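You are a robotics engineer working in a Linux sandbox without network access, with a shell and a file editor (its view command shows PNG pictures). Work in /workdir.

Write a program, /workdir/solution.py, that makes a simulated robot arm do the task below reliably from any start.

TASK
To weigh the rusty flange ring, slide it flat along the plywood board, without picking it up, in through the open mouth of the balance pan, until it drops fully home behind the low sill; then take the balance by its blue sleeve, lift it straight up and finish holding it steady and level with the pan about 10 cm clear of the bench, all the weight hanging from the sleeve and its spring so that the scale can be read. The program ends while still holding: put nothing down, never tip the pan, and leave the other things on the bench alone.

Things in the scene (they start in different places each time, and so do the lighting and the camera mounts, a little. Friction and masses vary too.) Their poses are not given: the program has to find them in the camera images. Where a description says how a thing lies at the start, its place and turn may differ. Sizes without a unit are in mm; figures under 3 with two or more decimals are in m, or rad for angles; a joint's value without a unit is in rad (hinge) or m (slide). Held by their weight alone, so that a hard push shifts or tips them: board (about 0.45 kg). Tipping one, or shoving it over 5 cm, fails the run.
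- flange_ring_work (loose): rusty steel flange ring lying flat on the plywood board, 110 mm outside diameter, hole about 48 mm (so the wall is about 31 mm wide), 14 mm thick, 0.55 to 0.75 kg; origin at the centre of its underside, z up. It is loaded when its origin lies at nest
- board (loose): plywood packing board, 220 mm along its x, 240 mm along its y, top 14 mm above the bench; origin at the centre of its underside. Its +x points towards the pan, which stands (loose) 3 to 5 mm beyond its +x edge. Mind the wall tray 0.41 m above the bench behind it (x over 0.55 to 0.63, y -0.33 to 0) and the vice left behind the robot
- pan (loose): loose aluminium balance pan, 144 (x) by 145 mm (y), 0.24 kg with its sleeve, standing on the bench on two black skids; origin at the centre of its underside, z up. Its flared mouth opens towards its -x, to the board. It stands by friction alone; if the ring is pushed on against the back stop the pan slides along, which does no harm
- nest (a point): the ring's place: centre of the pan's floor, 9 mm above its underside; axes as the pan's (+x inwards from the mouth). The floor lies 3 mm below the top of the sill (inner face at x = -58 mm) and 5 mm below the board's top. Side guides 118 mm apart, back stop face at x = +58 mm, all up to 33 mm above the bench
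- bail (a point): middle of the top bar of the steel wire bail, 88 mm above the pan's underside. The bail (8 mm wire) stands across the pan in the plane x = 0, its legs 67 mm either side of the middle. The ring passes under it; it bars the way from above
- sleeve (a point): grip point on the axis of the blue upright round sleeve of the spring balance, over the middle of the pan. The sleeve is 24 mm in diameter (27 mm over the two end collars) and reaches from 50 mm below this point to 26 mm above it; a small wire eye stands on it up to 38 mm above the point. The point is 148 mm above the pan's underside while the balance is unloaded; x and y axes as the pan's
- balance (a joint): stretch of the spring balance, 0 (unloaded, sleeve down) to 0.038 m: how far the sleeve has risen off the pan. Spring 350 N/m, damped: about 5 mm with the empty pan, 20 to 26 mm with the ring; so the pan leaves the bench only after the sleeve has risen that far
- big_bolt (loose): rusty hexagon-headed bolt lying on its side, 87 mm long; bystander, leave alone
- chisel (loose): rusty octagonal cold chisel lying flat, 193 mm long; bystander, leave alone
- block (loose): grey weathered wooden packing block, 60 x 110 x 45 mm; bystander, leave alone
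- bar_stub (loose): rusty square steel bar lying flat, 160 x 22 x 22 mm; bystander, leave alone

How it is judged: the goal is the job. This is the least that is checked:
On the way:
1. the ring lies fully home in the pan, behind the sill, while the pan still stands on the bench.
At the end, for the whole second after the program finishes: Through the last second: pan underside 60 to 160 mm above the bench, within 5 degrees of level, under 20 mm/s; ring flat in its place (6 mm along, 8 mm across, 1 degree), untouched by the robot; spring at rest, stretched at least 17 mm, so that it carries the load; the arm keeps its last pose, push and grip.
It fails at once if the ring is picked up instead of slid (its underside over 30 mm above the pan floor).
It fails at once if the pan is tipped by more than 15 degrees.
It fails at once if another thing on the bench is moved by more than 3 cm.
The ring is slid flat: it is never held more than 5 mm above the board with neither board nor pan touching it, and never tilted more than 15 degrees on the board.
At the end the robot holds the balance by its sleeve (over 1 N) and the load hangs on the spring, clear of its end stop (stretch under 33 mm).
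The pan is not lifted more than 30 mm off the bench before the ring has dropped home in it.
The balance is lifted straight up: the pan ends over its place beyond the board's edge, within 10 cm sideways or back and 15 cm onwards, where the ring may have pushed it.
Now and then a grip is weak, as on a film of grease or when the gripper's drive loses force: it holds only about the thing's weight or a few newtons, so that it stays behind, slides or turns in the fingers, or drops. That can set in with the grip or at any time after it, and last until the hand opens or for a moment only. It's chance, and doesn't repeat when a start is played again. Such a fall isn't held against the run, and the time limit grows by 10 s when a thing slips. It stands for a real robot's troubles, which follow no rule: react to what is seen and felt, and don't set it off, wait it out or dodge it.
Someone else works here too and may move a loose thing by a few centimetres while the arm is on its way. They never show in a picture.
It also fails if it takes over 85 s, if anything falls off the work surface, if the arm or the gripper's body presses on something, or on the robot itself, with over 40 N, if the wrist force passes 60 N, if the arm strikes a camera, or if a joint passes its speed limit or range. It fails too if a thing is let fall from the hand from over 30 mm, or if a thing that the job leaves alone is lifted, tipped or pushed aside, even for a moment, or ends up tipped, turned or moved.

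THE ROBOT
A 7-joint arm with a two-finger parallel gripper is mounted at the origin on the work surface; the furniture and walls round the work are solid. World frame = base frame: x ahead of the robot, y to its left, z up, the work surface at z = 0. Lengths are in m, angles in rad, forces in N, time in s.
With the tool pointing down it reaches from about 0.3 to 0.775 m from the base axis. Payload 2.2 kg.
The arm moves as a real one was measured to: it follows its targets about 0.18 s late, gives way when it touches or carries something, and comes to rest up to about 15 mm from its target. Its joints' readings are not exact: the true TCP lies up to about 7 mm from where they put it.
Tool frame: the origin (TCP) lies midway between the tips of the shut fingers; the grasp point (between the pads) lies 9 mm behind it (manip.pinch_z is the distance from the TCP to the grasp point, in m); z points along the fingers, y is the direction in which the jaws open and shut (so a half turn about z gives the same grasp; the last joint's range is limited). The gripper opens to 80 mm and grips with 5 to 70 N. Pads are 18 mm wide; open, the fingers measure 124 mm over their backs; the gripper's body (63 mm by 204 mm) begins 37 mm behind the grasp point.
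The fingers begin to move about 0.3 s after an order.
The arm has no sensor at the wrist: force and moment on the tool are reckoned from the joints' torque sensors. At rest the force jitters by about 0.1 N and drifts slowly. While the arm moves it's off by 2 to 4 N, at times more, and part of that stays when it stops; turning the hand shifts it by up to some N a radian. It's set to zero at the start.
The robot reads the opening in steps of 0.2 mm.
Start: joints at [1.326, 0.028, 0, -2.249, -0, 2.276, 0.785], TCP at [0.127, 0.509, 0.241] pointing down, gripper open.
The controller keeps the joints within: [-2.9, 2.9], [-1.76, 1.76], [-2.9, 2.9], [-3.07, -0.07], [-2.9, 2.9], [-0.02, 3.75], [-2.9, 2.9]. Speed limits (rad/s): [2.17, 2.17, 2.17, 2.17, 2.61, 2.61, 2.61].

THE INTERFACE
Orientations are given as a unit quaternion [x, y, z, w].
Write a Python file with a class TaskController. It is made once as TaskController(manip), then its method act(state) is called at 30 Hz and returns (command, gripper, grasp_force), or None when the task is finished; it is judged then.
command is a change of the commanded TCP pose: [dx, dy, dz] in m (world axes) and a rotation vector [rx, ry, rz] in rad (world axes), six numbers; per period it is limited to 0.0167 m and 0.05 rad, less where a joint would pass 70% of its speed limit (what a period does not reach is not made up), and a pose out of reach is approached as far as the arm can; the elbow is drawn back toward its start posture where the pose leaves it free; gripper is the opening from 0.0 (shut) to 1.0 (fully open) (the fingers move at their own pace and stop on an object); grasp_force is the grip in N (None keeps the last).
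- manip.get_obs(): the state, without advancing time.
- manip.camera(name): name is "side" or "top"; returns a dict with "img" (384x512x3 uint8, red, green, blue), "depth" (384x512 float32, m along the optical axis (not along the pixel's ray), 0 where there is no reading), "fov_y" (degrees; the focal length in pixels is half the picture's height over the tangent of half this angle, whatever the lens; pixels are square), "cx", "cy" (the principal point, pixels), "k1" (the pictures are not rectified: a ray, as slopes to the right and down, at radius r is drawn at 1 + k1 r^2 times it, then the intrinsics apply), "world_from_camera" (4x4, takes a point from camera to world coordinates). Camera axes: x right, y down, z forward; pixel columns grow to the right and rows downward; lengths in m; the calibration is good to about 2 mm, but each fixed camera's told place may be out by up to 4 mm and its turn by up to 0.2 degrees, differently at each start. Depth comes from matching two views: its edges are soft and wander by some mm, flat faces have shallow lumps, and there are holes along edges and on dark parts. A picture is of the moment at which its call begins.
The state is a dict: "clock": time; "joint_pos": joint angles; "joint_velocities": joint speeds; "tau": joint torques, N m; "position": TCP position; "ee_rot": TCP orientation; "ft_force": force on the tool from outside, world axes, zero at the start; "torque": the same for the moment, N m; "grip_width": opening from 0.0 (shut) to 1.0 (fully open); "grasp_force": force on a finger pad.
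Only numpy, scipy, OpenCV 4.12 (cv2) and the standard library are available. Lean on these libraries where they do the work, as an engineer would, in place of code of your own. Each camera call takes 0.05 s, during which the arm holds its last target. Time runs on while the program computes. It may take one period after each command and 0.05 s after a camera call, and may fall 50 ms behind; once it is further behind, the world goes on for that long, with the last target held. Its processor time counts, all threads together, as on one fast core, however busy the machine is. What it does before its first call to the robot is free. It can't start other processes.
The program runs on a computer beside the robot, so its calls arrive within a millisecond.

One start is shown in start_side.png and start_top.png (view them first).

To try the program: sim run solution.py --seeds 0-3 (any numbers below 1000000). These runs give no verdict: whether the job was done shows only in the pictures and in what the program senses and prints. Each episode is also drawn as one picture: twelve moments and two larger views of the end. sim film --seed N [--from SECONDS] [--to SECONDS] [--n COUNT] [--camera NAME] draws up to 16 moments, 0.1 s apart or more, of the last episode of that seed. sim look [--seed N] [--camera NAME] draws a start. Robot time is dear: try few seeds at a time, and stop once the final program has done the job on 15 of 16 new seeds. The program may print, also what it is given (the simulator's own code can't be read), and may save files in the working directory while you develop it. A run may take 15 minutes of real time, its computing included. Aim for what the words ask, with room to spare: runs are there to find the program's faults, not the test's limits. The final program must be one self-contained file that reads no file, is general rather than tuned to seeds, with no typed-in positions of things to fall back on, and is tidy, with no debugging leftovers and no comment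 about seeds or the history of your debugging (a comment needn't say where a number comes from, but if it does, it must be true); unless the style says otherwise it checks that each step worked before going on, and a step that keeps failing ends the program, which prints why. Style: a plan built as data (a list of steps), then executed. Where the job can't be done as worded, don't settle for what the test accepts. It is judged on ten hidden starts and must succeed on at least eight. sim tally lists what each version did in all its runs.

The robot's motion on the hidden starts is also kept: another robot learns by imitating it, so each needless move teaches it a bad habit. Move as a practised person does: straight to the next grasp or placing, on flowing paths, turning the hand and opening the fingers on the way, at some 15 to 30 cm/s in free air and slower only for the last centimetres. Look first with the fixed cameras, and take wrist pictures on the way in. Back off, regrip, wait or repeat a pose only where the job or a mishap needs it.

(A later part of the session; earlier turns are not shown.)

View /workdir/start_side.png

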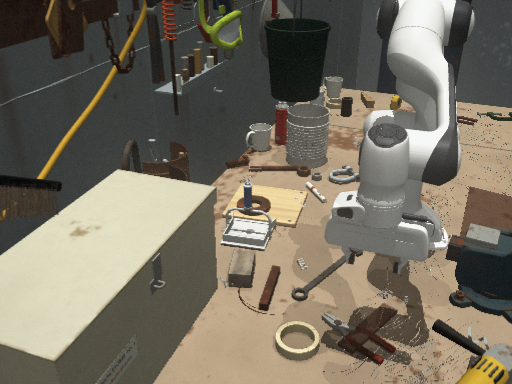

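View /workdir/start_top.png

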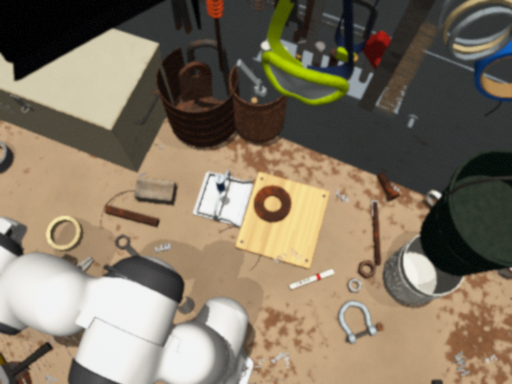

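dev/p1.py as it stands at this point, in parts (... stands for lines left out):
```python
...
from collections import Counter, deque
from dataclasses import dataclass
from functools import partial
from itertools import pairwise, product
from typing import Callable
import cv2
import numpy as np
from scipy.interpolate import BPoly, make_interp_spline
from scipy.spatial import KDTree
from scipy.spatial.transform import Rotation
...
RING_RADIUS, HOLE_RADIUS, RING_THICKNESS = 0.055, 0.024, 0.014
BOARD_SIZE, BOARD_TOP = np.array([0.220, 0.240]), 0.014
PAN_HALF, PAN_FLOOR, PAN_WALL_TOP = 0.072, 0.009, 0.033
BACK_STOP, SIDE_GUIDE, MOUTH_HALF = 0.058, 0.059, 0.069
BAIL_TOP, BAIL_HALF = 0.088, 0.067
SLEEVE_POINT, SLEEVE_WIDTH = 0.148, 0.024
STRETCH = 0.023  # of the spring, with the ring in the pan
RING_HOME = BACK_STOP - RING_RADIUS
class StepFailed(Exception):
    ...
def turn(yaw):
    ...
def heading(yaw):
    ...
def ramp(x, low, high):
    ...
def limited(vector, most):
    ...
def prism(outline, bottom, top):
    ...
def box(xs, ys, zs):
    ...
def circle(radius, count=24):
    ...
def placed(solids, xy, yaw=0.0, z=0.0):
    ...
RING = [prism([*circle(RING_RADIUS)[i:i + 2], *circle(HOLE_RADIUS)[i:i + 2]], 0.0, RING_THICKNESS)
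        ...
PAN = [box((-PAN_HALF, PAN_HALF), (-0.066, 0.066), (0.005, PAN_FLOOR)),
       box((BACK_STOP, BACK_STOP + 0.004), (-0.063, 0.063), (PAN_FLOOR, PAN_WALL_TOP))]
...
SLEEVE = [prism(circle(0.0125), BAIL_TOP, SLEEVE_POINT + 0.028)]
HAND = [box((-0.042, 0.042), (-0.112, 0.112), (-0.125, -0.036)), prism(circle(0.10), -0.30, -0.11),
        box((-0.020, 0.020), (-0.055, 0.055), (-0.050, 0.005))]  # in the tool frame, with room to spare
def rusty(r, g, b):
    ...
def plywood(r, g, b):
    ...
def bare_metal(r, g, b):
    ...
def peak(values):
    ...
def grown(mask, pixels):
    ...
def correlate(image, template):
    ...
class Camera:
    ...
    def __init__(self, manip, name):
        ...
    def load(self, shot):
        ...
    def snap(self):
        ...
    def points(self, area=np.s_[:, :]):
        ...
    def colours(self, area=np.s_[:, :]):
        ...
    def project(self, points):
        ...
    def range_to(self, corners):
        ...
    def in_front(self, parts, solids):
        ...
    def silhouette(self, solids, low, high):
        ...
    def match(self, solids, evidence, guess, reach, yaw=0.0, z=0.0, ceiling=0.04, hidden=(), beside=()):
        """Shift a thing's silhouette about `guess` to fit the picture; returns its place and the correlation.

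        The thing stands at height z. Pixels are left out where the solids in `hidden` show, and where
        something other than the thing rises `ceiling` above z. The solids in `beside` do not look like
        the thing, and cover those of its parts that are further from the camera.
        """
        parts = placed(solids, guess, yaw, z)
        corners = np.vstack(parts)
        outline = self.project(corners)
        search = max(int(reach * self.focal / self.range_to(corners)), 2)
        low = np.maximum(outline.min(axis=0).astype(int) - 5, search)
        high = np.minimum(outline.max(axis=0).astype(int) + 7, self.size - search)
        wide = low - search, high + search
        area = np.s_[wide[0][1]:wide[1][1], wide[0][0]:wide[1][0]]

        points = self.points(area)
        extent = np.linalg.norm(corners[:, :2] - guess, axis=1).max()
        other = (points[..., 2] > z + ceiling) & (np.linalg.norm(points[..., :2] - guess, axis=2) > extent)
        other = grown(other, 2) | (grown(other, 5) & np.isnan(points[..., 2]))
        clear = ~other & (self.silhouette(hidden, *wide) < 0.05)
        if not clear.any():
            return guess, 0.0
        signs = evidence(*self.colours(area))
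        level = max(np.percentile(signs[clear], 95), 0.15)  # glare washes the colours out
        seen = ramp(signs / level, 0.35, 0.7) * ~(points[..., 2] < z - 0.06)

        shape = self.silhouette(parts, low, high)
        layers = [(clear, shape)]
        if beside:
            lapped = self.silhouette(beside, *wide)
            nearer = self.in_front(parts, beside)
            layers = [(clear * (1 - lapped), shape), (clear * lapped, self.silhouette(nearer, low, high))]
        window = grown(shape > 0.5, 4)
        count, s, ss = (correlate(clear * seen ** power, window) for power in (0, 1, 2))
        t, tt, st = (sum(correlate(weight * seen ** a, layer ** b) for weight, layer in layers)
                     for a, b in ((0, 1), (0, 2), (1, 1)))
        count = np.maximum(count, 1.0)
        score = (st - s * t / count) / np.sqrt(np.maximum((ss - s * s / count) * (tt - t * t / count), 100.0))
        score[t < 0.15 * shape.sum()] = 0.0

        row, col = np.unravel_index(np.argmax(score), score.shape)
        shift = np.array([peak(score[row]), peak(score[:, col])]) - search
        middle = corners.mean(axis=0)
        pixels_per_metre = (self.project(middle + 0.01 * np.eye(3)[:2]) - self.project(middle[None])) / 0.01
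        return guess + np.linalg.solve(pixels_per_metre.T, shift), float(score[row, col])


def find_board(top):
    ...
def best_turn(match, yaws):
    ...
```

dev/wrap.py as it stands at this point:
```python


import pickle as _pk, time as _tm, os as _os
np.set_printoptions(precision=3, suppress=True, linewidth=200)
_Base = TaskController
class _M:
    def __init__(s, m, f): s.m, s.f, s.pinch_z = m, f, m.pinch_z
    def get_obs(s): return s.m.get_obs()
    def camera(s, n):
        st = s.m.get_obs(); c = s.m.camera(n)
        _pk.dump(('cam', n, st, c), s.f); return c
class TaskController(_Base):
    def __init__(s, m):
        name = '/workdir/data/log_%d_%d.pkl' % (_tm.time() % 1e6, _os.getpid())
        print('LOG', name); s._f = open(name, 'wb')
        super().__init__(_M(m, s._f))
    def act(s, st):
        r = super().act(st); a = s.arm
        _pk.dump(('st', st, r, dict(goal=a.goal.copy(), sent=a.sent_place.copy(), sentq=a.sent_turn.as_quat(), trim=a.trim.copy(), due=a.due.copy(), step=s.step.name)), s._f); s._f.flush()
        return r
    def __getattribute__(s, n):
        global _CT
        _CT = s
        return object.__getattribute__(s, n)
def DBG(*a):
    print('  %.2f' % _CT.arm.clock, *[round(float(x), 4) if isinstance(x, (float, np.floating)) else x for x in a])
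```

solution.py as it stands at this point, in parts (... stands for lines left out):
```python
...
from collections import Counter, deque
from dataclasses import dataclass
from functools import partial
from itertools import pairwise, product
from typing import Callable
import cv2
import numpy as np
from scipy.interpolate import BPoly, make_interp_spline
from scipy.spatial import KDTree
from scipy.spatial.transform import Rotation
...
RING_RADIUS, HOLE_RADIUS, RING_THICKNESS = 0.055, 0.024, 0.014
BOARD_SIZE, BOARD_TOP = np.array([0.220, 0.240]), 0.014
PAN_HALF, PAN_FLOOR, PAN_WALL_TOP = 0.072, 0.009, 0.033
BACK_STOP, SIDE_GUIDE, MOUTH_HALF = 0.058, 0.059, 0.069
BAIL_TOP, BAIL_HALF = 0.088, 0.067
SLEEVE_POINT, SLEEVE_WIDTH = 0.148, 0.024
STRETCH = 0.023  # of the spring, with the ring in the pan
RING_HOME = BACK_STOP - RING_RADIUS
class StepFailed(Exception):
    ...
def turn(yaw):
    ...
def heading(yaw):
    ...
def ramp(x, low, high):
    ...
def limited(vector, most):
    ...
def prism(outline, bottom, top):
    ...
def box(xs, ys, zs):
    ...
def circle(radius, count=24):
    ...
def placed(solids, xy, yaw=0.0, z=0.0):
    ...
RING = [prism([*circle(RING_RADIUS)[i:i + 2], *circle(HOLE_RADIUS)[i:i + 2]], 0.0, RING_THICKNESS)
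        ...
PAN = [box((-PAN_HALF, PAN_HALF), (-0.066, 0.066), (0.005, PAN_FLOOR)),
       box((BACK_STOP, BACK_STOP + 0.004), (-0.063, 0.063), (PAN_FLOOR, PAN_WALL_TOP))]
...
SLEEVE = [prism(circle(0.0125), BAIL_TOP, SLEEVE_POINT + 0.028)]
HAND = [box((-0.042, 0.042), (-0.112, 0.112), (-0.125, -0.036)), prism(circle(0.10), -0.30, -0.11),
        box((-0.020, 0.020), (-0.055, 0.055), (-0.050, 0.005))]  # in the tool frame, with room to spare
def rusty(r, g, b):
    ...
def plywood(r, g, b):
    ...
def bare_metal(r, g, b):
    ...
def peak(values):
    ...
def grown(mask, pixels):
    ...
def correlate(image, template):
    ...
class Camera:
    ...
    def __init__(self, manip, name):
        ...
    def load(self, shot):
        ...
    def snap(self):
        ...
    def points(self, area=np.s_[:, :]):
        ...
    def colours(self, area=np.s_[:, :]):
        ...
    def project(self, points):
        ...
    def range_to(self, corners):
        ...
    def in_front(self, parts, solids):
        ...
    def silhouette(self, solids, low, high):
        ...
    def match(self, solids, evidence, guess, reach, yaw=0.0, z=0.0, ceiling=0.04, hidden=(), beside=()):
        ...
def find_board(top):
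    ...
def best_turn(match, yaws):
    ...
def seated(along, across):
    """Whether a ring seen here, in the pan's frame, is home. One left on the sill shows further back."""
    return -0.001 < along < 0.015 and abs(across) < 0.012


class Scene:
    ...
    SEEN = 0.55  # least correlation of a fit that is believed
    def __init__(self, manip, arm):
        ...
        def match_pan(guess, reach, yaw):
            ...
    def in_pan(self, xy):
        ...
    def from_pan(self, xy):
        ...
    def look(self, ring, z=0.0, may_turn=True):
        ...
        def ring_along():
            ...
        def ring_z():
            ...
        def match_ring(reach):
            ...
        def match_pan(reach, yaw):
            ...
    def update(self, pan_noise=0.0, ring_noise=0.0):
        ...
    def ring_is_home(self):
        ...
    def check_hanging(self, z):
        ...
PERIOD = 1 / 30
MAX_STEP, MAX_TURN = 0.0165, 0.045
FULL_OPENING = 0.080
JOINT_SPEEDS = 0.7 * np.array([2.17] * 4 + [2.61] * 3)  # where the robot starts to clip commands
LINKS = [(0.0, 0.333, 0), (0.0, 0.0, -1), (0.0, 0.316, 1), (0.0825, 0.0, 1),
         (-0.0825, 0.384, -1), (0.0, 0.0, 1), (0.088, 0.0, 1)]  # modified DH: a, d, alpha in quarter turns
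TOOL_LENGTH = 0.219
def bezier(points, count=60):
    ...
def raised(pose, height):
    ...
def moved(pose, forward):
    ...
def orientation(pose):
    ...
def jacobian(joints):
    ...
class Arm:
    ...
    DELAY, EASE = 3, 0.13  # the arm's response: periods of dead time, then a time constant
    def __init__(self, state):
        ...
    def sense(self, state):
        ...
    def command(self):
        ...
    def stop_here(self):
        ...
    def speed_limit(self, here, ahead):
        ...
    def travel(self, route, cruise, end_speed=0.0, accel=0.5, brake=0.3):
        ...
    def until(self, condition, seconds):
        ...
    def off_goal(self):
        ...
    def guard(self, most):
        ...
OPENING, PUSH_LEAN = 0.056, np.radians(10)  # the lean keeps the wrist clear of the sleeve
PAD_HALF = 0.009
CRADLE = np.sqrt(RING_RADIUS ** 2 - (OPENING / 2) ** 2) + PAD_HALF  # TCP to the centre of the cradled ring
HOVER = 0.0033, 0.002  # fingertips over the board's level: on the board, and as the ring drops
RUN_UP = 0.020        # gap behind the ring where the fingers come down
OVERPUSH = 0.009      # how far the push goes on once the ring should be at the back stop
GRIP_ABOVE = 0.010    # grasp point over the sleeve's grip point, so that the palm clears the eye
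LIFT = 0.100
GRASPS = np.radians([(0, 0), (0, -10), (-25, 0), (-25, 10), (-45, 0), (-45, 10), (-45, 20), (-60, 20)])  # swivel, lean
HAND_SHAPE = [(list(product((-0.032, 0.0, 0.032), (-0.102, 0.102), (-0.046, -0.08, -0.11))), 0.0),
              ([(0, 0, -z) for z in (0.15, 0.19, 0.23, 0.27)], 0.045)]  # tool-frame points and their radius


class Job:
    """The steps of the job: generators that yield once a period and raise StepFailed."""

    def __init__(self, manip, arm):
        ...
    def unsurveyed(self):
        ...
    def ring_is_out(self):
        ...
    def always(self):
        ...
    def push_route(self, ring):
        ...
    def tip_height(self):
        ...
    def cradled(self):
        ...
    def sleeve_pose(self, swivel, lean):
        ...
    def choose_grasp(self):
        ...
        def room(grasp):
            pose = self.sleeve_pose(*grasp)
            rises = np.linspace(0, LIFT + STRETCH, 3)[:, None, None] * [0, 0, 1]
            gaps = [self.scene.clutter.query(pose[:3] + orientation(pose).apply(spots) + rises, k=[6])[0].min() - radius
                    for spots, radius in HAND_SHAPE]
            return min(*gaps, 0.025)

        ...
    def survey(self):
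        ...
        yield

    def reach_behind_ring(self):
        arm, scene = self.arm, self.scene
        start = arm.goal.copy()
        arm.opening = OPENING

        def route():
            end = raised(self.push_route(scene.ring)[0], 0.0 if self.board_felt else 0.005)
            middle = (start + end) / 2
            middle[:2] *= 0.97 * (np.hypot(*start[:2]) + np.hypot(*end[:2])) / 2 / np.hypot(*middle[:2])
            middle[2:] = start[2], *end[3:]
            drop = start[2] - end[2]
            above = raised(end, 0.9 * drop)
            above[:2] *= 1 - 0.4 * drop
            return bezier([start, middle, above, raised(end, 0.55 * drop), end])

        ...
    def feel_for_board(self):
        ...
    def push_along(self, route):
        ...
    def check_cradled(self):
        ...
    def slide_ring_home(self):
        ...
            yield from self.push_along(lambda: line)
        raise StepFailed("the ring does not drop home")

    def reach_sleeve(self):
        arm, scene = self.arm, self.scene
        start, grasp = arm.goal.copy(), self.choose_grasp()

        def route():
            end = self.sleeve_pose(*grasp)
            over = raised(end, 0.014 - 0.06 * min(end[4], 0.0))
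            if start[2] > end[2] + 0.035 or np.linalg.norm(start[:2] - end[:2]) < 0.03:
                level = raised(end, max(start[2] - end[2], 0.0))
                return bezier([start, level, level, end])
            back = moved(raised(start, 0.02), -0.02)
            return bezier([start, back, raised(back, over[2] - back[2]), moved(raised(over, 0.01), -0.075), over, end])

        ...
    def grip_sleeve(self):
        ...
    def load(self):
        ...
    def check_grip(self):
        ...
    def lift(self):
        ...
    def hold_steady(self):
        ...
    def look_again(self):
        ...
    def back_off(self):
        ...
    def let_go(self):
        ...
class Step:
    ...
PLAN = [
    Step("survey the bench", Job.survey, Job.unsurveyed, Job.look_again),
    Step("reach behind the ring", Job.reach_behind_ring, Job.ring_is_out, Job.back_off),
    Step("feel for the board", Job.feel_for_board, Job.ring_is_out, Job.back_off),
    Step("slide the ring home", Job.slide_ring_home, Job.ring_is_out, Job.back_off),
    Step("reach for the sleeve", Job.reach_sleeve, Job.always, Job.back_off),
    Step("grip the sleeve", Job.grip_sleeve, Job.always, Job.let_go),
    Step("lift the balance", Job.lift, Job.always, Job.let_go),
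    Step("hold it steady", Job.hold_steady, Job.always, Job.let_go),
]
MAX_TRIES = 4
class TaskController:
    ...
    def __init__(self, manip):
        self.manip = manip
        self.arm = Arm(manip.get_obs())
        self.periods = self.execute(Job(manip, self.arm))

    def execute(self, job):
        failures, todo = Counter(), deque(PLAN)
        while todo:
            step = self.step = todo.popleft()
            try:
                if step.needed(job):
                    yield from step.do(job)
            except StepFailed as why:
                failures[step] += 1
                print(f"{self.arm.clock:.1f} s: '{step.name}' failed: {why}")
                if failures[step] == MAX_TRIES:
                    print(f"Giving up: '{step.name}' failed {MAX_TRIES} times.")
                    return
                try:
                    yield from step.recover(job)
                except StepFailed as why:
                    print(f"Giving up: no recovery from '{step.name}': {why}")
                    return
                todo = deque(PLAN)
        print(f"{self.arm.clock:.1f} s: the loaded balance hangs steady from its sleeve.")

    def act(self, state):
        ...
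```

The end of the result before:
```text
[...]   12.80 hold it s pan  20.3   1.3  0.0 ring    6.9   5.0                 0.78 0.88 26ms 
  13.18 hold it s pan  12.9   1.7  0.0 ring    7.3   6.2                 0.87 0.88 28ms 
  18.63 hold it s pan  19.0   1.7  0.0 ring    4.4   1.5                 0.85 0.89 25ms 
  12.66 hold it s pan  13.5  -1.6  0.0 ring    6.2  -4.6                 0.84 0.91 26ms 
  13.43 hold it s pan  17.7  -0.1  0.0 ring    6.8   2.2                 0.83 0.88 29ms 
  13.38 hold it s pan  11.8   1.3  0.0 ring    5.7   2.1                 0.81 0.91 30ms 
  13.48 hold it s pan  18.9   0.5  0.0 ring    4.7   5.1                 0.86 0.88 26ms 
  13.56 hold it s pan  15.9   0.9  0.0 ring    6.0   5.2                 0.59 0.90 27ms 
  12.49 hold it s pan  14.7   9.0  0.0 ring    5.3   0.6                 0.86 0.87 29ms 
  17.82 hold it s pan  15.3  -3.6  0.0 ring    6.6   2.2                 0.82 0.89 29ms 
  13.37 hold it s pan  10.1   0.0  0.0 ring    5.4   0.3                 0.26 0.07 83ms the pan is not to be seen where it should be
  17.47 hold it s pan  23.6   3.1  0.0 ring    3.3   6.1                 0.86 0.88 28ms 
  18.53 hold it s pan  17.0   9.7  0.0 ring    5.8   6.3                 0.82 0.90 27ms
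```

```bash
cd /workdir/dev; cat cams.py lg.py; cat > f1.py <<'E'
from lg import *
import cv2
S,C=read('223785_2157')
im=C[-1][3]['img'][...,::-1]
cv2.imwrite('pics/a.png',cv2.resize(im,None,fx=2.5,fy=2.5,interpolation=cv2.INTER_CUBIC))
E
OMP_NUM_THREADS=1 python3 f1.py; ls pics ../pics 2>/dev/null | head
```

```text
from lg import *;from common import proj
S,C=read(sys.argv[1] if len(sys.argv)>1 else None)
ims=[]
for _,n,st,c in C:
    if n!='side':continue
    u,v=proj(c,np.array([.46,.02,.07])).astype(int)
    I=cv2.resize(c['img'][v-55:v+57,u-55:u+55,::-1],None,fx=3.3,fy=3.3,interpolation=cv2.INTER_CUBIC);cv2.putText(I,'%.2f'%st['clock'],(5,20),0,.7,(0,255,255),2);ims.append(I)
ims=ims[-20:]
while len(ims)%5:ims.append(ims[0]*0)
cv2.imwrite('../pics/a.png',np.vstack([np.hstack(ims[i:i+5]) for i in range(0,len(ims),5)]))
import pickle,sys,glob,numpy as np,cv2,os
from scipy.spatial.transform import Rotation as R
def read(f=None):
    f=f or max(glob.glob('/workdir/data/log_*'),key=os.path.getmtime)
    if not os.path.exists(f): f=glob.glob('/workdir/data/log_*%s*'%f)[0]
    o=[];h=open(f,'rb')
    while True:
        try:o.append(pickle.load(h))
        except Exception:break
    return [x for x in o if x[0]=='st'],[x for x in o if x[0]=='cam']
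def plot(t,panels,name,W=1800,H=170):
    out=[];cols=[(0,0,220),(0,150,0),(220,0,0),(0,160,220),(200,0,200),(120,120,0),(0,0,0)]
    for title,Y in panels:
        Y=np.array(Y,float).reshape(len(t),-1);I=np.full((H,W,3),255,np.uint8);lo,hi=Y.min(),Y.max()+1e-9
        X=lambda x:(50+(x-t[0])/(t[-1]-t[0])*(W-60));Yp=lambda y:H-8-(y-lo)/(hi-lo)*(H-16)
        for k in np.arange(np.ceil(t[0]),t[-1],1):cv2.line(I,(int(X(k)),0),(int(X(k)),H),(220,220,220));cv2.putText(I,'%d'%k,(int(X(k)),H-2),0,.35,(0,0,0))
        st=10**np.floor(np.log10((hi-lo)/2));st*=1 if (hi-lo)/st<8 else 2 if (hi-lo)/st<14 else 5
        for v in np.arange(np.ceil(lo/st)*st,hi,st):cv2.line(I,(50,int(Yp(v))),(W,int(Yp(v))),(220,220,220));cv2.putText(I,'%.3g'%v,(0,int(Yp(v))+4),0,.35,(0,0,0))
        for j in range(Y.shape[1]):cv2.polylines(I,[np.column_stack([X(t),Yp(Y[:,j])]).astype(np.int32)],False,cols[j],1,cv2.LINE_AA)
        cv2.putText(I,title,(60,14),0,.5,(0,0,0));I[-1]=0;out.append(I)
    cv2.imwrite(name,np.vstack(out))
if __name__=='__main__':
    S,C=read(sys.argv[1] if len(sys.argv)>1 else None)
    if len(sys.argv)>2:S=[s for s in S if float(sys.argv[2])<s[1]['clock']<float(sys.argv[3])]
    g=lambda k:np.array([s[1][k] for s in S]);e=lambda k:np.array([s[3][k] for s in S])
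    t=g('clock');p=g('position');dl=lambda A:np.column_stack([np.interp(t-.18,t,a) for a in A.T])
    G=e('goal');Rg=R.from_euler('ZYX',np.column_stack([dl(G)[:,3],-dl(G)[:,4],t*0+np.pi]))
    plot(t,[('vel',np.gradient(p,t,axis=0)),('pos-sent(delayed) mm',(p-dl(e('sent')))*1e3),('pos-due mm',(p-e('due')[:,:3])*1e3),('z, goal z (clipped)',np.clip(np.column_stack([p[:,2],G[:,2]]),0,0.04)*1e3),('force',g('ft_force')),('rot err deg',np.degrees((R.from_quat(g('ee_rot'))*Rg.inv()).as_rotvec())),('width mm/pad N',np.column_stack([g('grip_width')*80,g('grasp_force')])),('qd',g('joint_velocities'))],'/workdir/pics/plot.png')
../pics:
a.png
b.png
f_side.png
f_top.png
film_13_1.png
film_13_2.png
film_13_3.png
film_13_4.png
film_21_10.png
```

```bash
cd /workdir/dev; sed -i "s#'pics/a.png'#'../pics/a.png'#" f1.py; OMP_NUM_THREADS=1 python3 f1.py
```

View /workdir/pics/a.png

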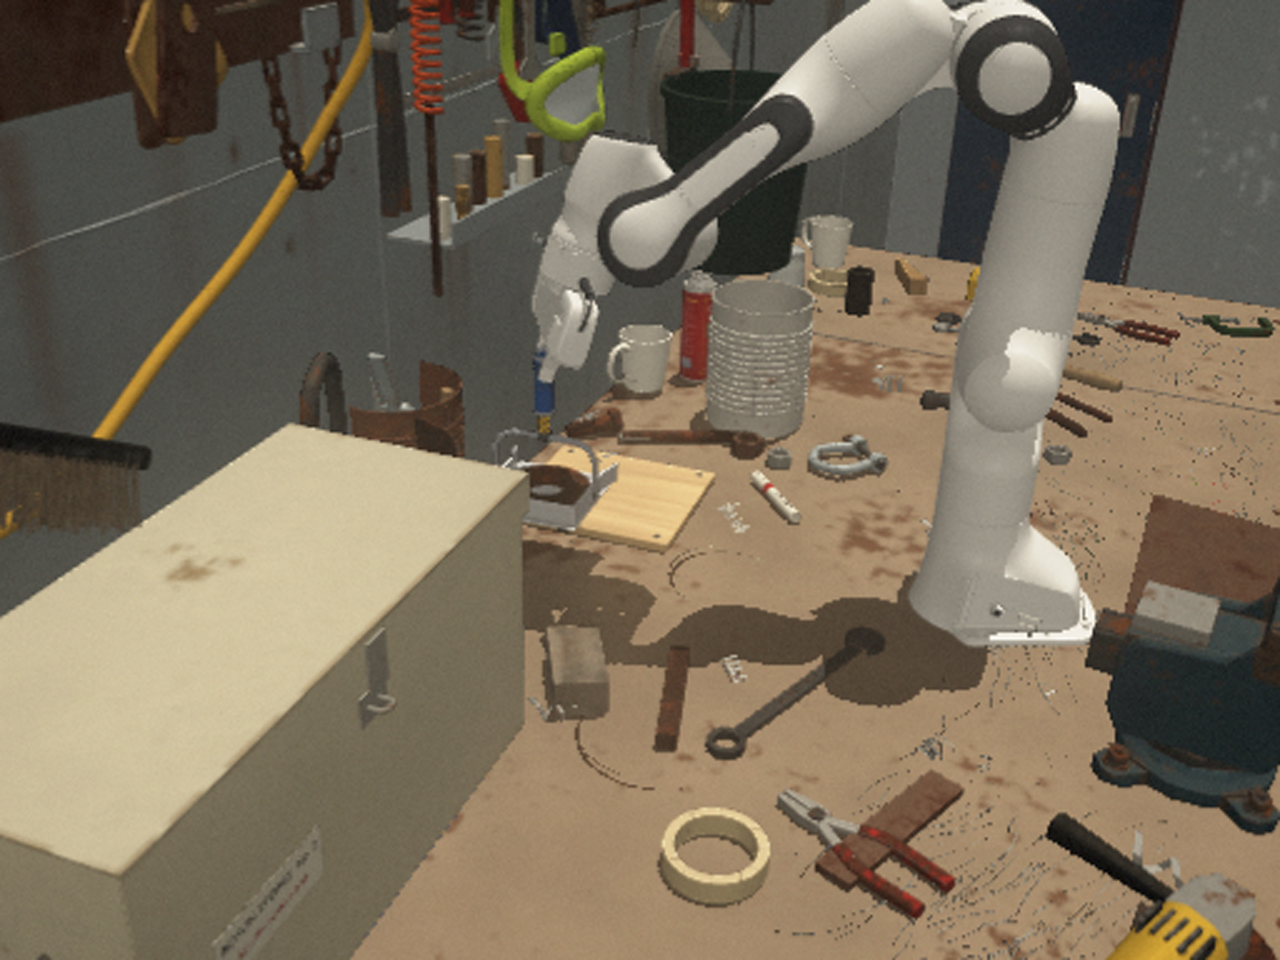

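```bash
cd /workdir/dev; python3 - <<'E'
s=open('p1.py').read()
old="""        seen = ramp(signs / level, 0.35, 0.7) * ~(points[..., 2] < z - 0.06)
"""
new="""        behind = np.linalg.norm(points - self.eye, axis=2) > self.range_to(corners) + extent + reach + 0.05
        seen = ramp(signs / level, 0.35, 0.7) * ~(behind | (points[..., 2] < z - 0.06))
"""
assert old in s
open('p1.py','w').write(s.replace(old,new))
E
OMP_NUM_THREADS=1 python3 replay.py > /tmp/r2.txt; grep hold /tmp/r2.txt; diff <(sed 's/[0-9]* *ms//' /tmp/r.txt) <(sed 's/[0-9]* *ms//' /tmp/r2.txt) | grep -v hold | grep '^[<>]' | head -40
```

```text
  13.08 hold it s pan   5.9  -4.1  0.0 ring    6.9   0.4                 0.80 0.89 31ms 
  13.80 hold it s pan  25.6   3.6  0.0 ring    6.4   4.0                 0.77 0.88 30ms 
  13.56 hold it s pan  15.3   0.7  0.0 ring    6.6   4.0                 0.85 0.89 27ms 
  13.97 hold it s pan  21.4   2.2  0.0 ring    7.9   3.3                 0.83 0.88 31ms 
  13.60 hold it s pan  19.5   3.7  0.0 ring    5.6   0.0                 0.81 0.87 30ms 
  12.80 hold it s pan  20.4   1.2  0.0 ring    6.8   5.1                 0.78 0.88 31ms 
  13.18 hold it s pan  12.9   1.7  0.0 ring    7.3   6.2                 0.87 0.88 31ms 
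  18.63 hold it s pan  19.0   1.7  0.0 ring    4.3   1.5                 0.84 0.89 29ms 
  12.66 hold it s pan  13.5  -1.6  0.0 ring    6.3  -4.6                 0.84 0.91 27ms 
  13.43 hold it s pan  17.7  -0.1  0.0 ring    6.8   2.2                 0.83 0.88 32ms 
  13.38 hold it s pan  11.8   1.4  0.0 ring    5.8   2.1                 0.81 0.91 27ms 
  13.48 hold it s pan  19.0   0.5  0.0 ring    4.7   5.1                 0.86 0.88 29ms 
  13.56 hold it s pan  16.0  -0.2  0.0 ring    6.2   8.1                 0.69 0.91 25ms 
  12.49 hold it s pan  14.7   8.9  0.0 ring    5.2   0.7                 0.86 0.87 28ms 
  17.82 hold it s pan  15.5  -3.7  0.0 ring    6.5   2.2                 0.82 0.89 29ms 
  13.37 hold it s pan  10.2  -0.0  0.0 ring    5.5   0.3                 0.27 0.07 94ms the pan is not to be seen where it should be
  17.47 hold it s pan  23.7   3.0  0.0 ring    3.2   6.2                 0.86 0.88 29ms 
  18.53 hold it s pan  17.2   9.8  0.0 ring    6.2   6.4                 0.81 0.89 32ms 
<    3.07 reach beh pan   0.5  -0.4  0.0 ring -179.2  -3.0                 0.93 0.91  
<    3.52 reach beh pan   0.2  -0.0  0.0 ring -179.4  -3.4                 0.93 0.90  
<    3.87 reach beh pan   0.3  -0.0  0.0 ring -179.3  -3.2                 0.92 0.91  
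>    3.07 reach beh pan   0.5  -0.4  0.0 ring -179.3  -3.1                 0.93 0.91  
>    3.52 reach beh pan   0.2   0.0  0.0 ring -179.3  -3.4                 0.93 0.90  
>    3.87 reach beh pan   0.3  -0.0  0.0 ring -179.2  -3.2                 0.92 0.91  
<    6.58 slide the pan  -0.0  -0.0  0.0 ring -110.7   1.0 off   2.2  -1.0 0.93 0.94  
<    6.97 slide the pan  -0.4  -0.4  0.0 ring  -80.4   1.6 off   1.1  -1.2 0.94 0.92  
<    8.45 slide the pan   7.2  -0.3  0.0 ring    5.7   0.9 off  -2.1  -2.1 0.93 0.89  
<    9.30 reach for pan   8.6  -0.1  0.0 ring    5.7   0.6                 0.90 0.90  
< 223116_1772.pkl [511.3 -40. ] 75.5 ring [-168.8  -18. ] bias [ 0.2 14.1] [ 4.4 20.6] [222.8 243.1] 0.26 top 0.97 0.80 side 0.90 0.90 
<    2.88 reach beh pan   0.0   0.4  0.0 ring -169.3 -17.8                 0.90 0.91  
<    3.50 reach beh pan  -0.1  -0.0  0.0 ring -170.4 -17.6                 0.90 0.90  
<    3.95 reach beh pan   0.1   0.1  0.0 ring -170.7 -17.9                 0.90 0.91  
<    4.30 reach beh pan  -0.1   0.0  0.0 ring -170.1 -18.0                 0.90 0.90  
<    6.18 slide the pan  -0.2  -0.3  0.0 ring -151.6 -13.9 off   0.6   0.0 0.93 0.90  
<    6.67 slide the pan  -0.3  -0.7  0.0 ring -116.5  -5.7 off   1.5   0.2 0.93 0.93  
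<    7.15 slide the pan  -0.6  -0.9  0.0 ring  -78.3   0.2 off  -1.0  -1.4 0.94 0.90  
<    8.67 slide the pan  10.7  -1.4  0.0 ring    5.7   0.3 off  -5.6  -0.6 0.91 0.86  
<    9.55 reach for pan  11.5  -0.8  0.0 ring    6.0   0.8                 0.89 0.89  
< 223116_1775.pkl [461.8  60.2] 82.0 ring [-191.1  -36. ] bias [6.1 5.6] [6.7 9.3] [222.5 243.5] 0.33 top 0.97 0.73 side 0.92 0.89 
<    2.62 reach beh pan   0.8   0.1  0.0 ring -191.8 -35.9                 0.92 0.88  
<    3.27 reach beh pan   0.1   0.2  0.0 ring -191.4 -35.1                 0.92 0.92  
<    3.69 reach beh pan   0.0  -0.0  0.0 ring -192.2 -34.7                 0.92 0.95  
<    4.04 reach beh pan   0.3  -0.2  0.0 ring -193.2 -34.5                 0.92 0.96  
<    5.99 slide the pan   0.0   0.1  0.0 ring -173.7 -22.1 off  -0.5  -7.3 0.93 0.95  
<    6.47 slide the pan   0.2   0.1  0.0 ring -142.1 -11.1 off   1.3  -9.6 0.94 0.94  
<    6.96 slide the pan  -0.5  -0.1  0.0 ring -108.0  -5.0 off   1.5  -8.9 0.94 0.93  
<    7.44 slide the pan  -0.6  -0.1  0.0 ring  -72.0  -1.2 off   1.6  -9.1 0.95 0.89  
<    9.06 slide the pan   5.4  -1.2  0.0 ring    4.8   3.2 off  -0.1 -10.6 0.93 0.87  
<    9.91 reach for pan   6.8  -1.7  0.0 ring    5.2   1.9                 0.89 0.89  
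>    6.58 slide the pan  -0.1  -0.0  0.0 ring -110.7   1.0 off   2.2  -1.1 0.93 0.94  
>    6.97 slide the pan  -0.4  -0.4  0.0 ring  -80.5   1.6 off   1.1  -1.2 0.94 0.92  
>    8.45 slide the pan   7.2  -0.3  0.0 ring    5.7   0.9 off  -2.1  -2.1 0.92 0.89  
>    9.30 reach for pan   8.6  -0.1  0.0 ring    5.7   0.5                 0.90 0.90  
> 223116_1772.pkl [511.3 -40. ] 75.5 ring [-168.8  -18. ] bias [ 0.5 13.9] [ 4.4 20.5] [222.8 243.1] 0.26 top 0.97 0.80 side 0.93 0.90 
>    2.88 reach beh pan  -0.2   0.0  0.0 ring -169.0 -17.4                 0.92 0.91  
>    3.50 reach beh pan  -0.1  -0.3  0.0 ring -170.2 -17.4                 0.92 0.90  
>    3.95 reach beh pan  -0.0  -0.0  0.0 ring -170.5 -17.6                 0.93 0.91  
>    4.30 reach beh pan  -0.1  -0.2  0.0 ring -170.0 -17.7                 0.92 0.90
```

```bash
cd /workdir/dev; python3 - <<'E'
s=open('p2.py').read()
def rep(a,b):
    global s
    assert s.count(a)==1,a
    s=s.replace(a,b)
rep("abs(across) < 0.012","abs(across) < 0.02")
rep("step = self.step = todo.popleft()","step = todo.popleft()")
rep("""        self.manip = manip
        self.arm = Arm(manip.get_obs())""","""        self.arm = Arm(manip.get_obs())""")
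rep("""GRASPS = np.radians([(0, 0), (0, -10), (-25, 0), (-25, 10), (-45, 0), (-45, 10), (-45, 20), (-60, 20)])  # swivel, lean
""","""# Ways to hold the sleeve, the plainest first: swivel from the pan's heading, and lean.
GRASPS = np.radians([(0, 0), (0, -10), (-25, 0), (-25, 10), (-45, 0), (-45, 10), (-45, 20), (-60, 20)])
""")
rep("""            gaps = [self.scene.clutter.query(pose[:3] + orientation(pose).apply(spots) + rises, k=[6])[0].min() - radius
                    for spots, radius in HAND_SHAPE]
""","""            swept = [(pose[:3] + orientation(pose).apply(spots) + rises, radius) for spots, radius in HAND_SHAPE]
            gaps = [self.scene.clutter.query(spots, k=[6])[0].min() - radius for spots, radius in swept]
""")
rep("""        def route():
            end = raised(self.push_route""","""        def route():
            \"\"\"An arc round the base that turns the hand on the way and comes down from above.\"\"\"
            end = raised(self.push_route""")
rep("""        def route():
            end = self.sleeve_pose(*grasp)
""","""        def route():
            \"\"\"Straight in if the hand is over or round the sleeve; otherwise up behind the bail and in over it.\"\"\"
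            end = self.sleeve_pose(*grasp)
""")
open('p2.py','w').write(s)
w=open('wrap.py').read()
w=w.replace("step=s.step.name","step=(s.periods.gi_frame.f_locals['step'].name if s.periods.gi_frame else 'hold it steady')")
open('wrap.py','w').write(w)
E
cat inj.py; cat p1.py p2.py | grep -v "DBG(" > ../solution.py; cd ..; awk 'length>120' solution.py; python3 -m pyflakes solution.py; sim run solution.py --seeds 16-19
```

```text
_W = TaskController
class TaskController(_W):
    fired = None; over = False
    def act(s, st):
        r = super().act(st)
        if r is None: return r
        u, g, f = r; n = s.step.name
        if MODE in 'AB' and s.fired is None and n.startswith('lift') and st['position'][2] > (0.22 if MODE == 'A' else 0.26):
            s.fired = st['clock']; print('INJECT', s.fired)
        if s.fired and not s.over:
            if g > 0.3: s.over = True
            elif MODE == 'A': f = 5.0
            elif st['clock'] < s.fired + 0.3: g = 0.42
        return u, g, f
if MODE == 'D':
    _pa = Job.push_along; _n = [0]
    def pa(self, route):
        for _ in _pa(self, route):
            if not _n[0] and self.scene.in_pan(self.cradled() - self.offset)[0] > -0.017:
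                _n[0] = 1; raise StepFailed('INJECTED stop')
            yield
    Job.push_along = pa
    _sv = Job.survey
    def sv(self):
        yield from _sv(self)
        self.scene.ring = self.scene.ring + [0.025, 0.03]
        up = self.scene.update
        self.scene.update = lambda *a, **k: None if self.arm.goal[2] > 0.06 and not self.board_felt else up(*a, **k)
    PLAN[0] = Step(PLAN[0].name, sv, PLAN[0].needed, PLAN[0].recover)
seed 16: ran (14.45 s, 0.07 s of it while the program computed)
  peaks (forces smoothed over 0.04 s; joint_speed as a share of its limit): {'wrist_N': 10.26, 'joint_speed': 0.39}
  printed:
    13.2 s: the loaded balance hangs steady from its sleeve.
seed 17: ran (15.07 s, 0.07 s of it while the program computed)
  peaks (forces smoothed over 0.04 s; joint_speed as a share of its limit): {'wrist_N': 10.57, 'joint_speed': 0.43}
  printed:
    13.8 s: the loaded balance hangs steady from its sleeve.
seed 18: ran (15.0 s, 0.07 s of it while the program computed)
  peaks (forces smoothed over 0.04 s; joint_speed as a share of its limit): {'wrist_N': 10.29, 'joint_speed': 0.42}
  printed:
    13.7 s: the loaded balance hangs steady from its sleeve.
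seed 19: ran (14.84 s, 0.06 s of it while the program computed)
  peaks (forces smoothed over 0.04 s; joint_speed as a share of its limit): {'wrist_N': 10.41, 'joint_speed': 0.41}
  printed:
    13.5 s: the loaded balance hangs steady from its sleeve.
seed 16 drawn, picture: /workdir/pics/film_32_16.png
seed 17 drawn, picture: /workdir/pics/film_32_17.png
seed 18 drawn, picture: /workdir/pics/film_32_18.png
seed 19 drawn, picture: /workdir/pics/film_32_19.png
4 run
```

View /workdir/pics/film_32_16.png

View /workdir/pics/film_32_19.png

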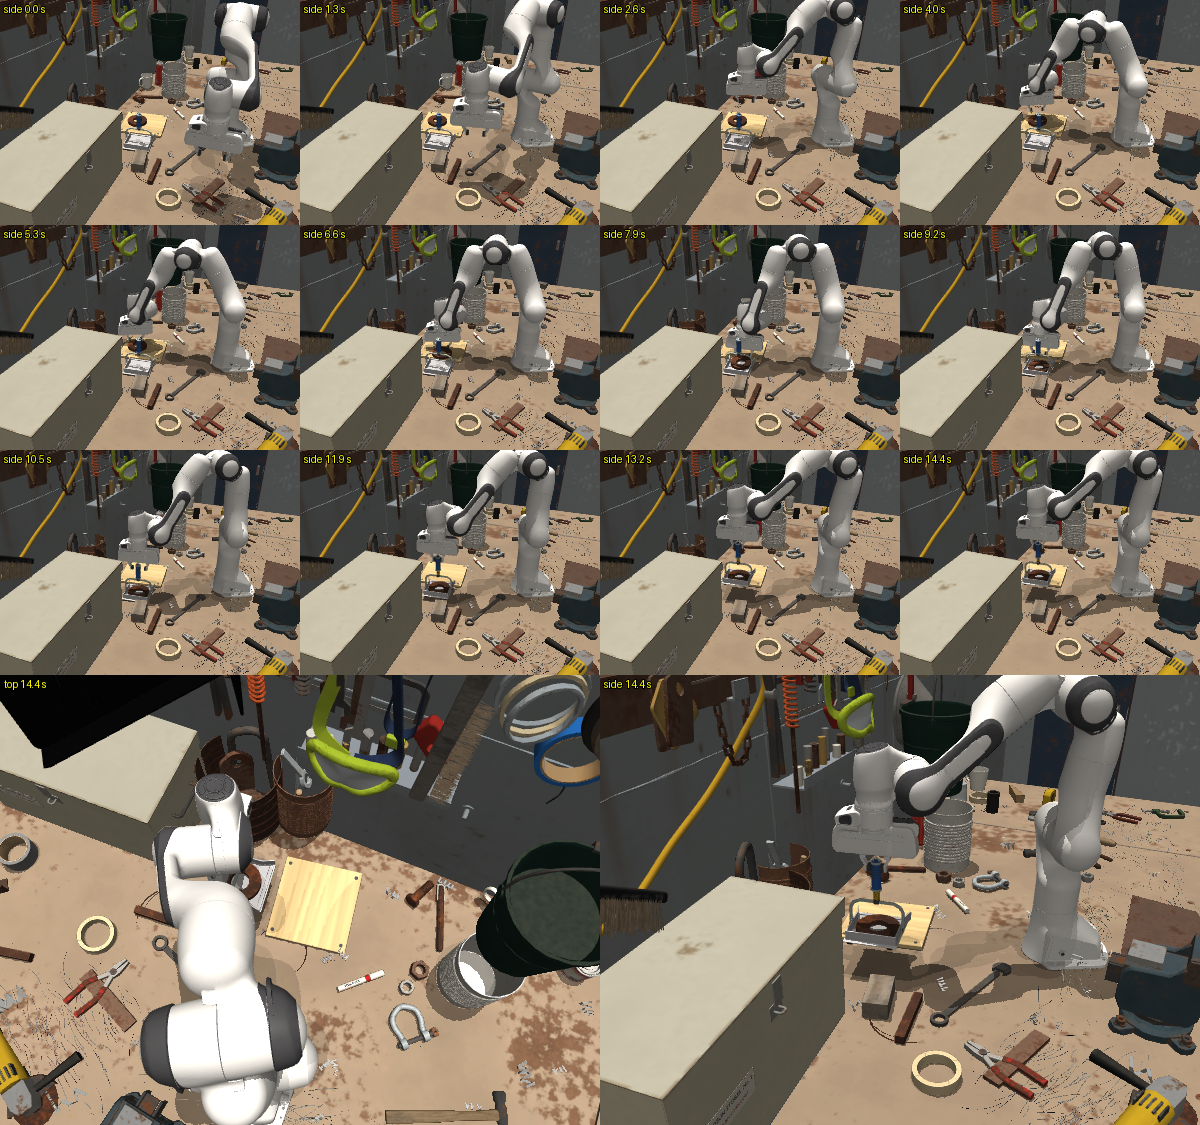

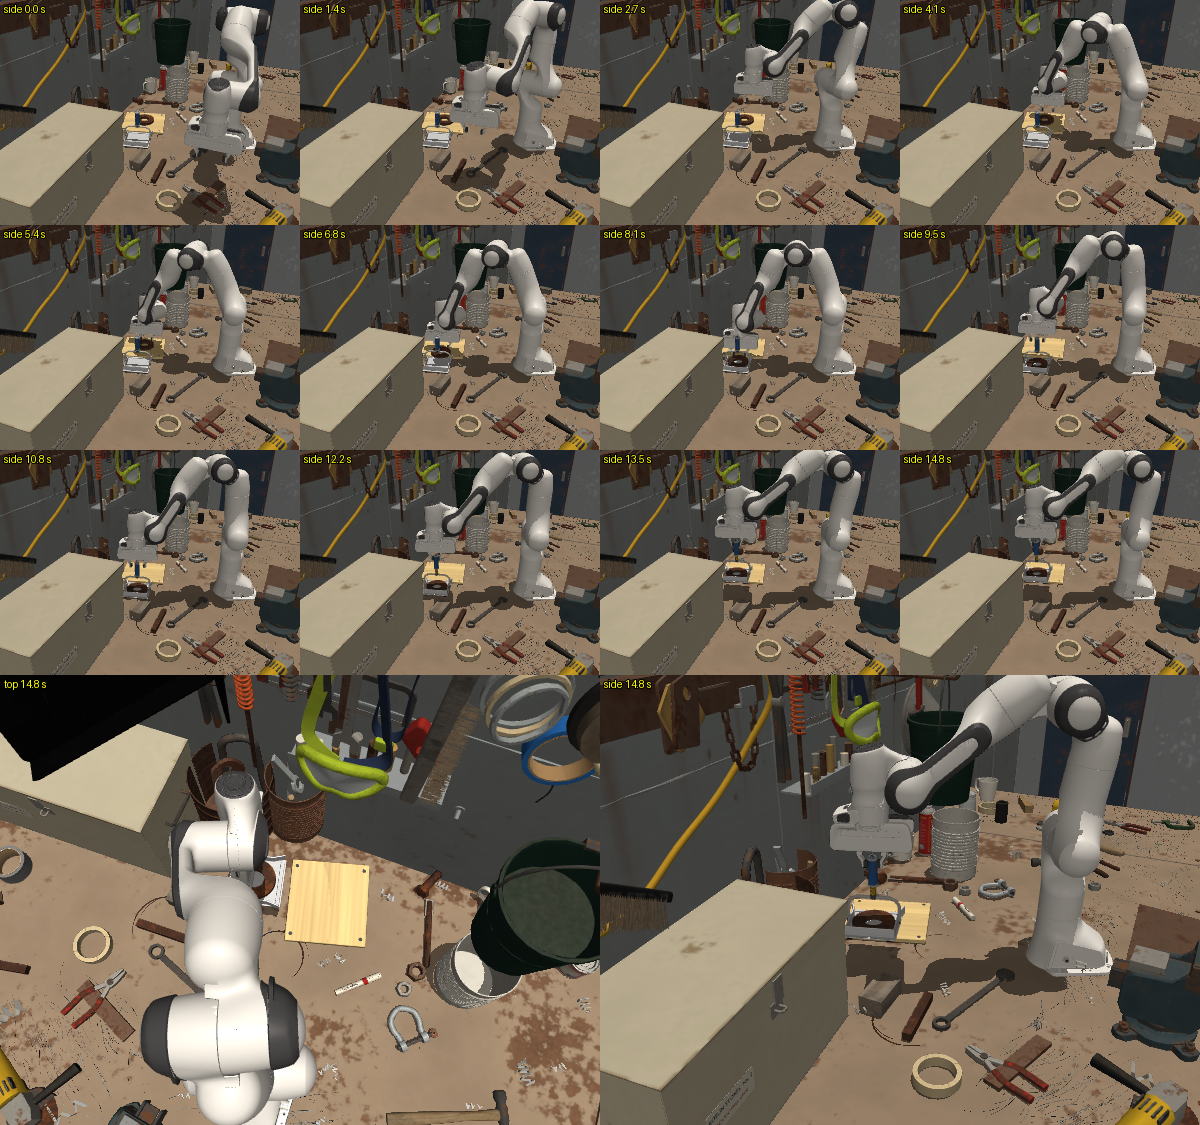

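```bash
cd /workdir; sim run solution.py --seeds 20-25; sim tally | tail -2
```

```text
seed 20: ran (14.84 s, 0.06 s of it while the program computed)
  peaks (forces smoothed over 0.04 s; joint_speed as a share of its limit): {'wrist_N': 11.21, 'joint_speed': 0.46}
  printed:
    13.5 s: the loaded balance hangs steady from its sleeve.
seed 21: ran (15.03 s, 0.07 s of it while the program computed)
  peaks (forces smoothed over 0.04 s; joint_speed as a share of its limit): {'wrist_N': 11.57, 'joint_speed': 0.46}
  printed:
    13.7 s: the loaded balance hangs steady from its sleeve.
seed 22: ran (14.49 s, 0.06 s of it while the program computed)
  peaks (forces smoothed over 0.04 s; joint_speed as a share of its limit): {'wrist_N': 10.3, 'joint_speed': 0.4}
  printed:
    13.2 s: the loaded balance hangs steady from its sleeve.
seed 23: ran (15.12 s, 0.07 s of it while the program computed)
  peaks (forces smoothed over 0.04 s; joint_speed as a share of its limit): {'wrist_N': 9.64, 'joint_speed': 0.41}
  printed:
    13.8 s: the loaded balance hangs steady from its sleeve.
seed 24: ran (14.87 s, 0.05 s of it while the program computed)
  peaks (forces smoothed over 0.04 s; joint_speed as a share of its limit): {'wrist_N': 10.77, 'joint_speed': 0.42}
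  printed:
    13.6 s: the loaded balance hangs steady from its sleeve.
seed 25: ran (14.33 s)
  peaks (forces smoothed over 0.04 s; joint_speed as a share of its limit): {'wrist_N': 10.91, 'joint_speed': 0.43}
  printed:
    13.0 s: the loaded balance hangs steady from its sleeve.
seed 20 drawn, picture: /workdir/pics/film_38_20.png
seed 21 drawn, picture: /workdir/pics/film_38_21.png
seed 22 drawn, picture: /workdir/pics/film_38_22.png
seed 23 drawn, picture: /workdir/pics/film_38_23.png
seed 24 drawn, picture: /workdir/pics/film_38_24.png
seed 25 drawn, picture: /workdir/pics/film_38_25.png
6 run
version 10, dev/tryD.py: 1 runs, on seeds 15; peak wrist force 10 N, highest fall 0 mm, largest shift of a thing to be left alone 0 mm
version 11, solution.py as it stands: 10 runs, on seeds 16-25; peak wrist force 12 N, highest fall 0 mm, largest shift of a thing to be left alone 0 mm
```

```bash
cd /workdir; sim run solution.py --seeds 26-31; sim tally | tail -1; python3 - <<'E'
import cv2,glob,numpy as np
ims=[]
for s in range(16,32):
    f=sorted(glob.glob(f'pics/film_*_{s}.png'),key=lambda p:int(p.split('_')[1]))[-1]
    I=cv2.imread(f)[675:,600:][130:350,200:370]
    I=cv2.resize(I,None,fx=1.9,fy=1.9,interpolation=cv2.INTER_CUBIC);cv2.putText(I,str(s),(5,25),0,.8,(0,255,255),2);ims.append(I)
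ims+=[ims[0]*0]*2
cv2.imwrite('pics/ends.png',np.vstack([np.hstack(ims[i:i+6]) for i in range(0,18,6)]))
E
```

View /workdir/pics/ends.png

```text
seed 26: ran (14.92 s, 0.07 s of it while the program computed)
  peaks (forces smoothed over 0.04 s; joint_speed as a share of its limit): {'wrist_N': 10.34, 'joint_speed': 0.46}
  printed:
    13.6 s: the loaded balance hangs steady from its sleeve.
seed 27: ran (14.15 s, 0.08 s of it while the program computed)
  peaks (forces smoothed over 0.04 s; joint_speed as a share of its limit): {'wrist_N': 10.99, 'joint_speed': 0.42}
  printed:
    12.8 s: the loaded balance hangs steady from its sleeve.
seed 28: ran (14.51 s, 0.07 s of it while the program computed)
  peaks (forces smoothed over 0.04 s; joint_speed as a share of its limit): {'wrist_N': 9.87, 'joint_speed': 0.36}
  printed:
    13.2 s: the loaded balance hangs steady from its sleeve.
seed 29: ran (14.08 s, 0.08 s of it while the program computed)
  peaks (forces smoothed over 0.04 s; joint_speed as a share of its limit): {'wrist_N': 9.53, 'joint_speed': 0.44}
  printed:
    12.8 s: the loaded balance hangs steady from its sleeve.
seed 30: ran (14.42 s, 0.05 s of it while the program computed)
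  peaks (forces smoothed over 0.04 s; joint_speed as a share of its limit): {'wrist_N': 10.49, 'joint_speed': 0.44}
  printed:
    13.1 s: the loaded balance hangs steady from its sleeve.
seed 31: ran (14.13 s, 0.05 s of it while the program computed)
  peaks (forces smoothed over 0.04 s; joint_speed as a share of its limit): {'wrist_N': 11.47, 'joint_speed': 0.41}
  printed:
    12.8 s: the loaded balance hangs steady from its sleeve.
seed 26 drawn, picture: /workdir/pics/film_44_26.png
seed 27 drawn, picture: /workdir/pics/film_44_27.png
seed 28 drawn, picture: /workdir/pics/film_44_28.png
seed 29 drawn, picture: /workdir/pics/film_44_29.png
seed 30 drawn, picture: /workdir/pics/film_44_30.png
seed 31 drawn, picture: /workdir/pics/film_44_31.png
6 run
version 11, solution.py as it stands: 16 runs, on seeds 16-31; peak wrist force 12 N, highest fall 0 mm, largest shift of a thing to be left alone 0 mm
```

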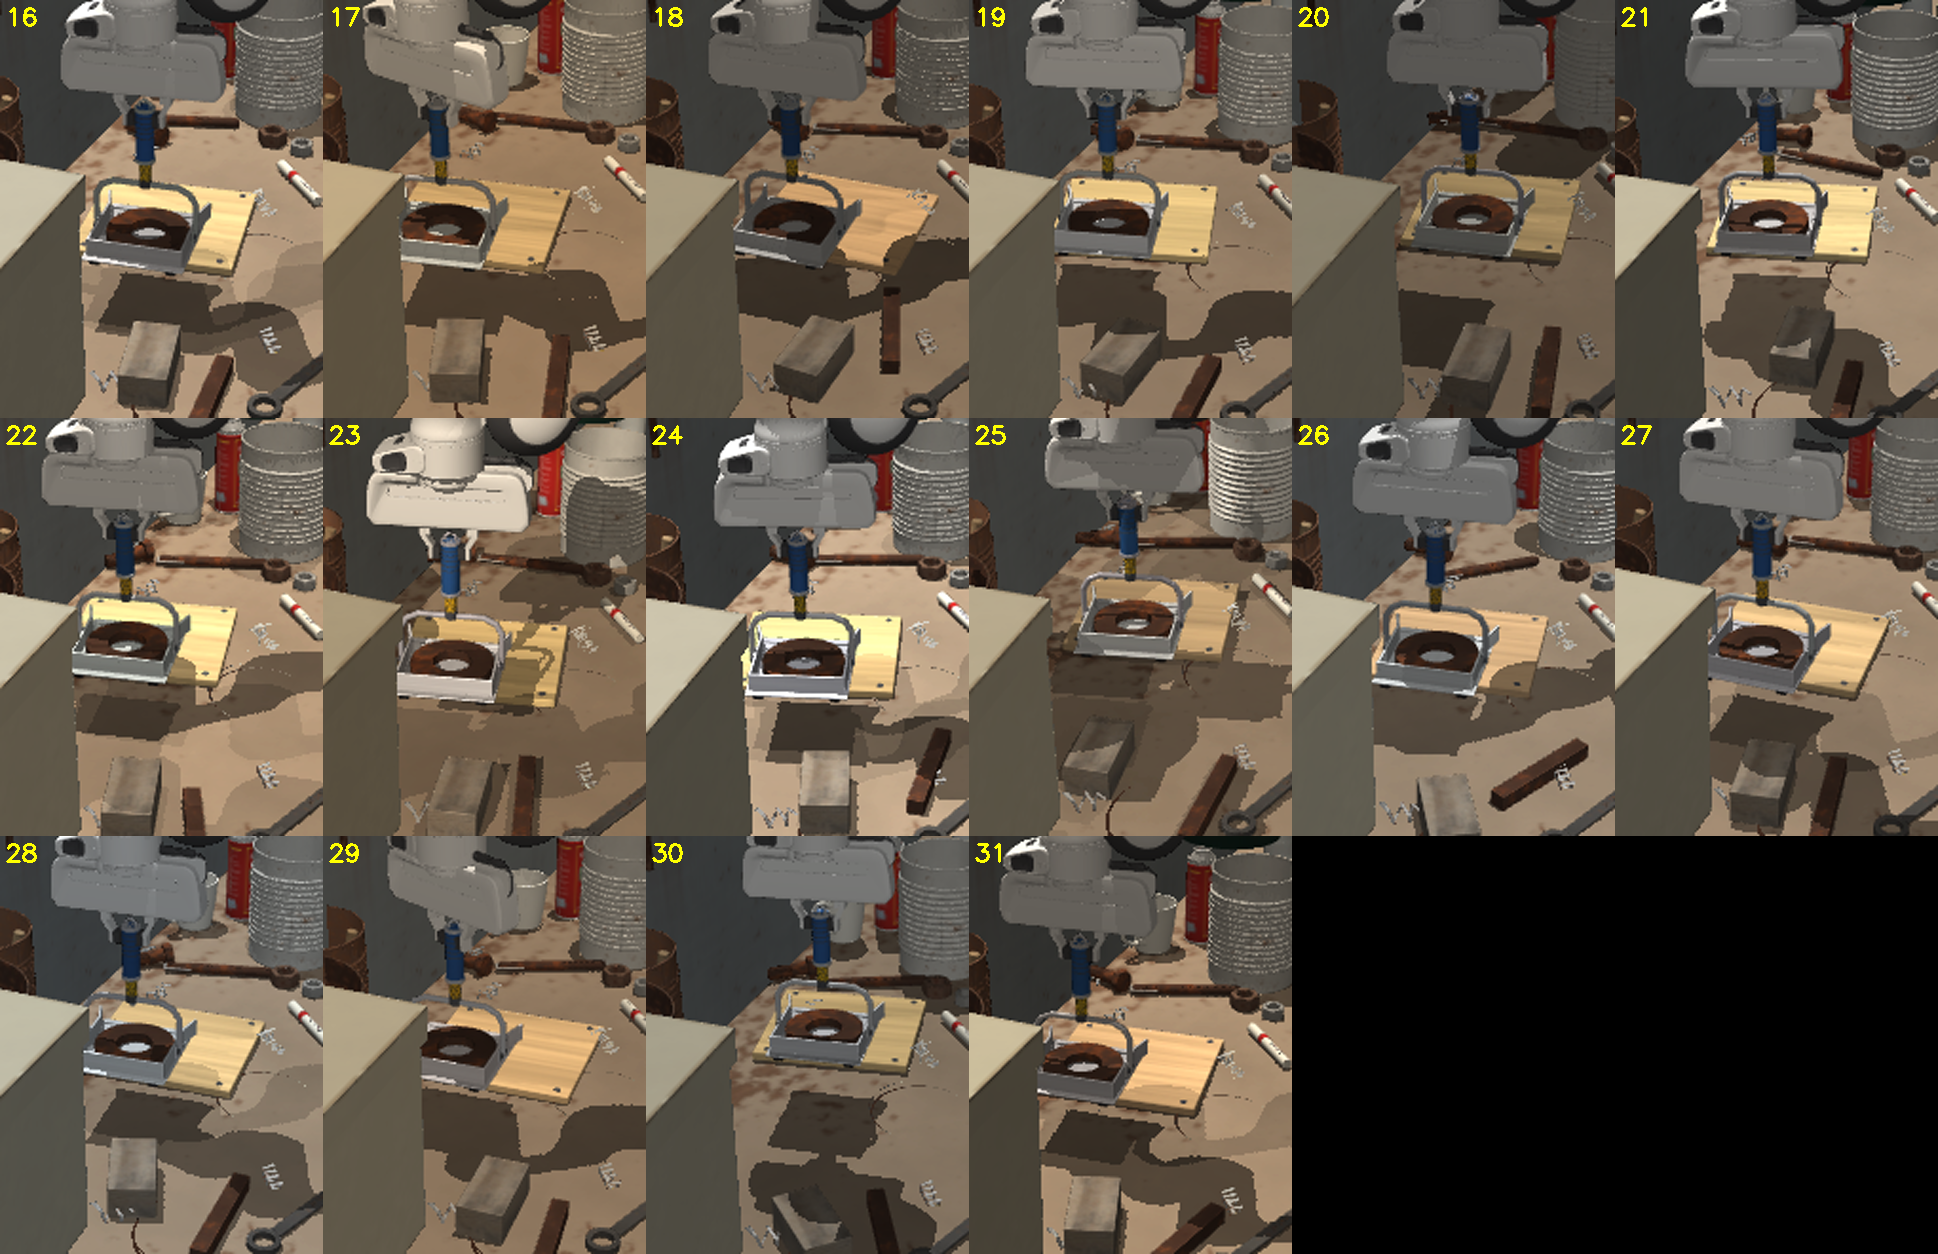

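```bash
cd /workdir; grep -nE "DBG|seed|open\(|pickle|TODO" solution.py; python3 - <<'E'
import ast,re
s=open('solution.py').read();t=ast.parse(s)
names={n.id for n in ast.walk(t) if isinstance(n,ast.Name) and isinstance(n.ctx,ast.Store)}|{n.name for n in ast.walk(t) if isinstance(n,(ast.FunctionDef,ast.ClassDef))}|{n.attr for n in ast.walk(t) if isinstance(n,ast.Attribute) and isinstance(n.ctx,ast.Store)}
print('used once:',[n for n in names if len(re.findall(r'\b%s\b'%n,s))<2]); print(len(s.splitlines()),'lines')
E
sim tally | tail -1
```

```text
used once: ['act', 'TaskController']
832 lines
version 11, solution.py as it stands: 16 runs, on seeds 16-31; peak wrist force 12 N, highest fall 0 mm, largest shift of a thing to be left alone 0 mm
```

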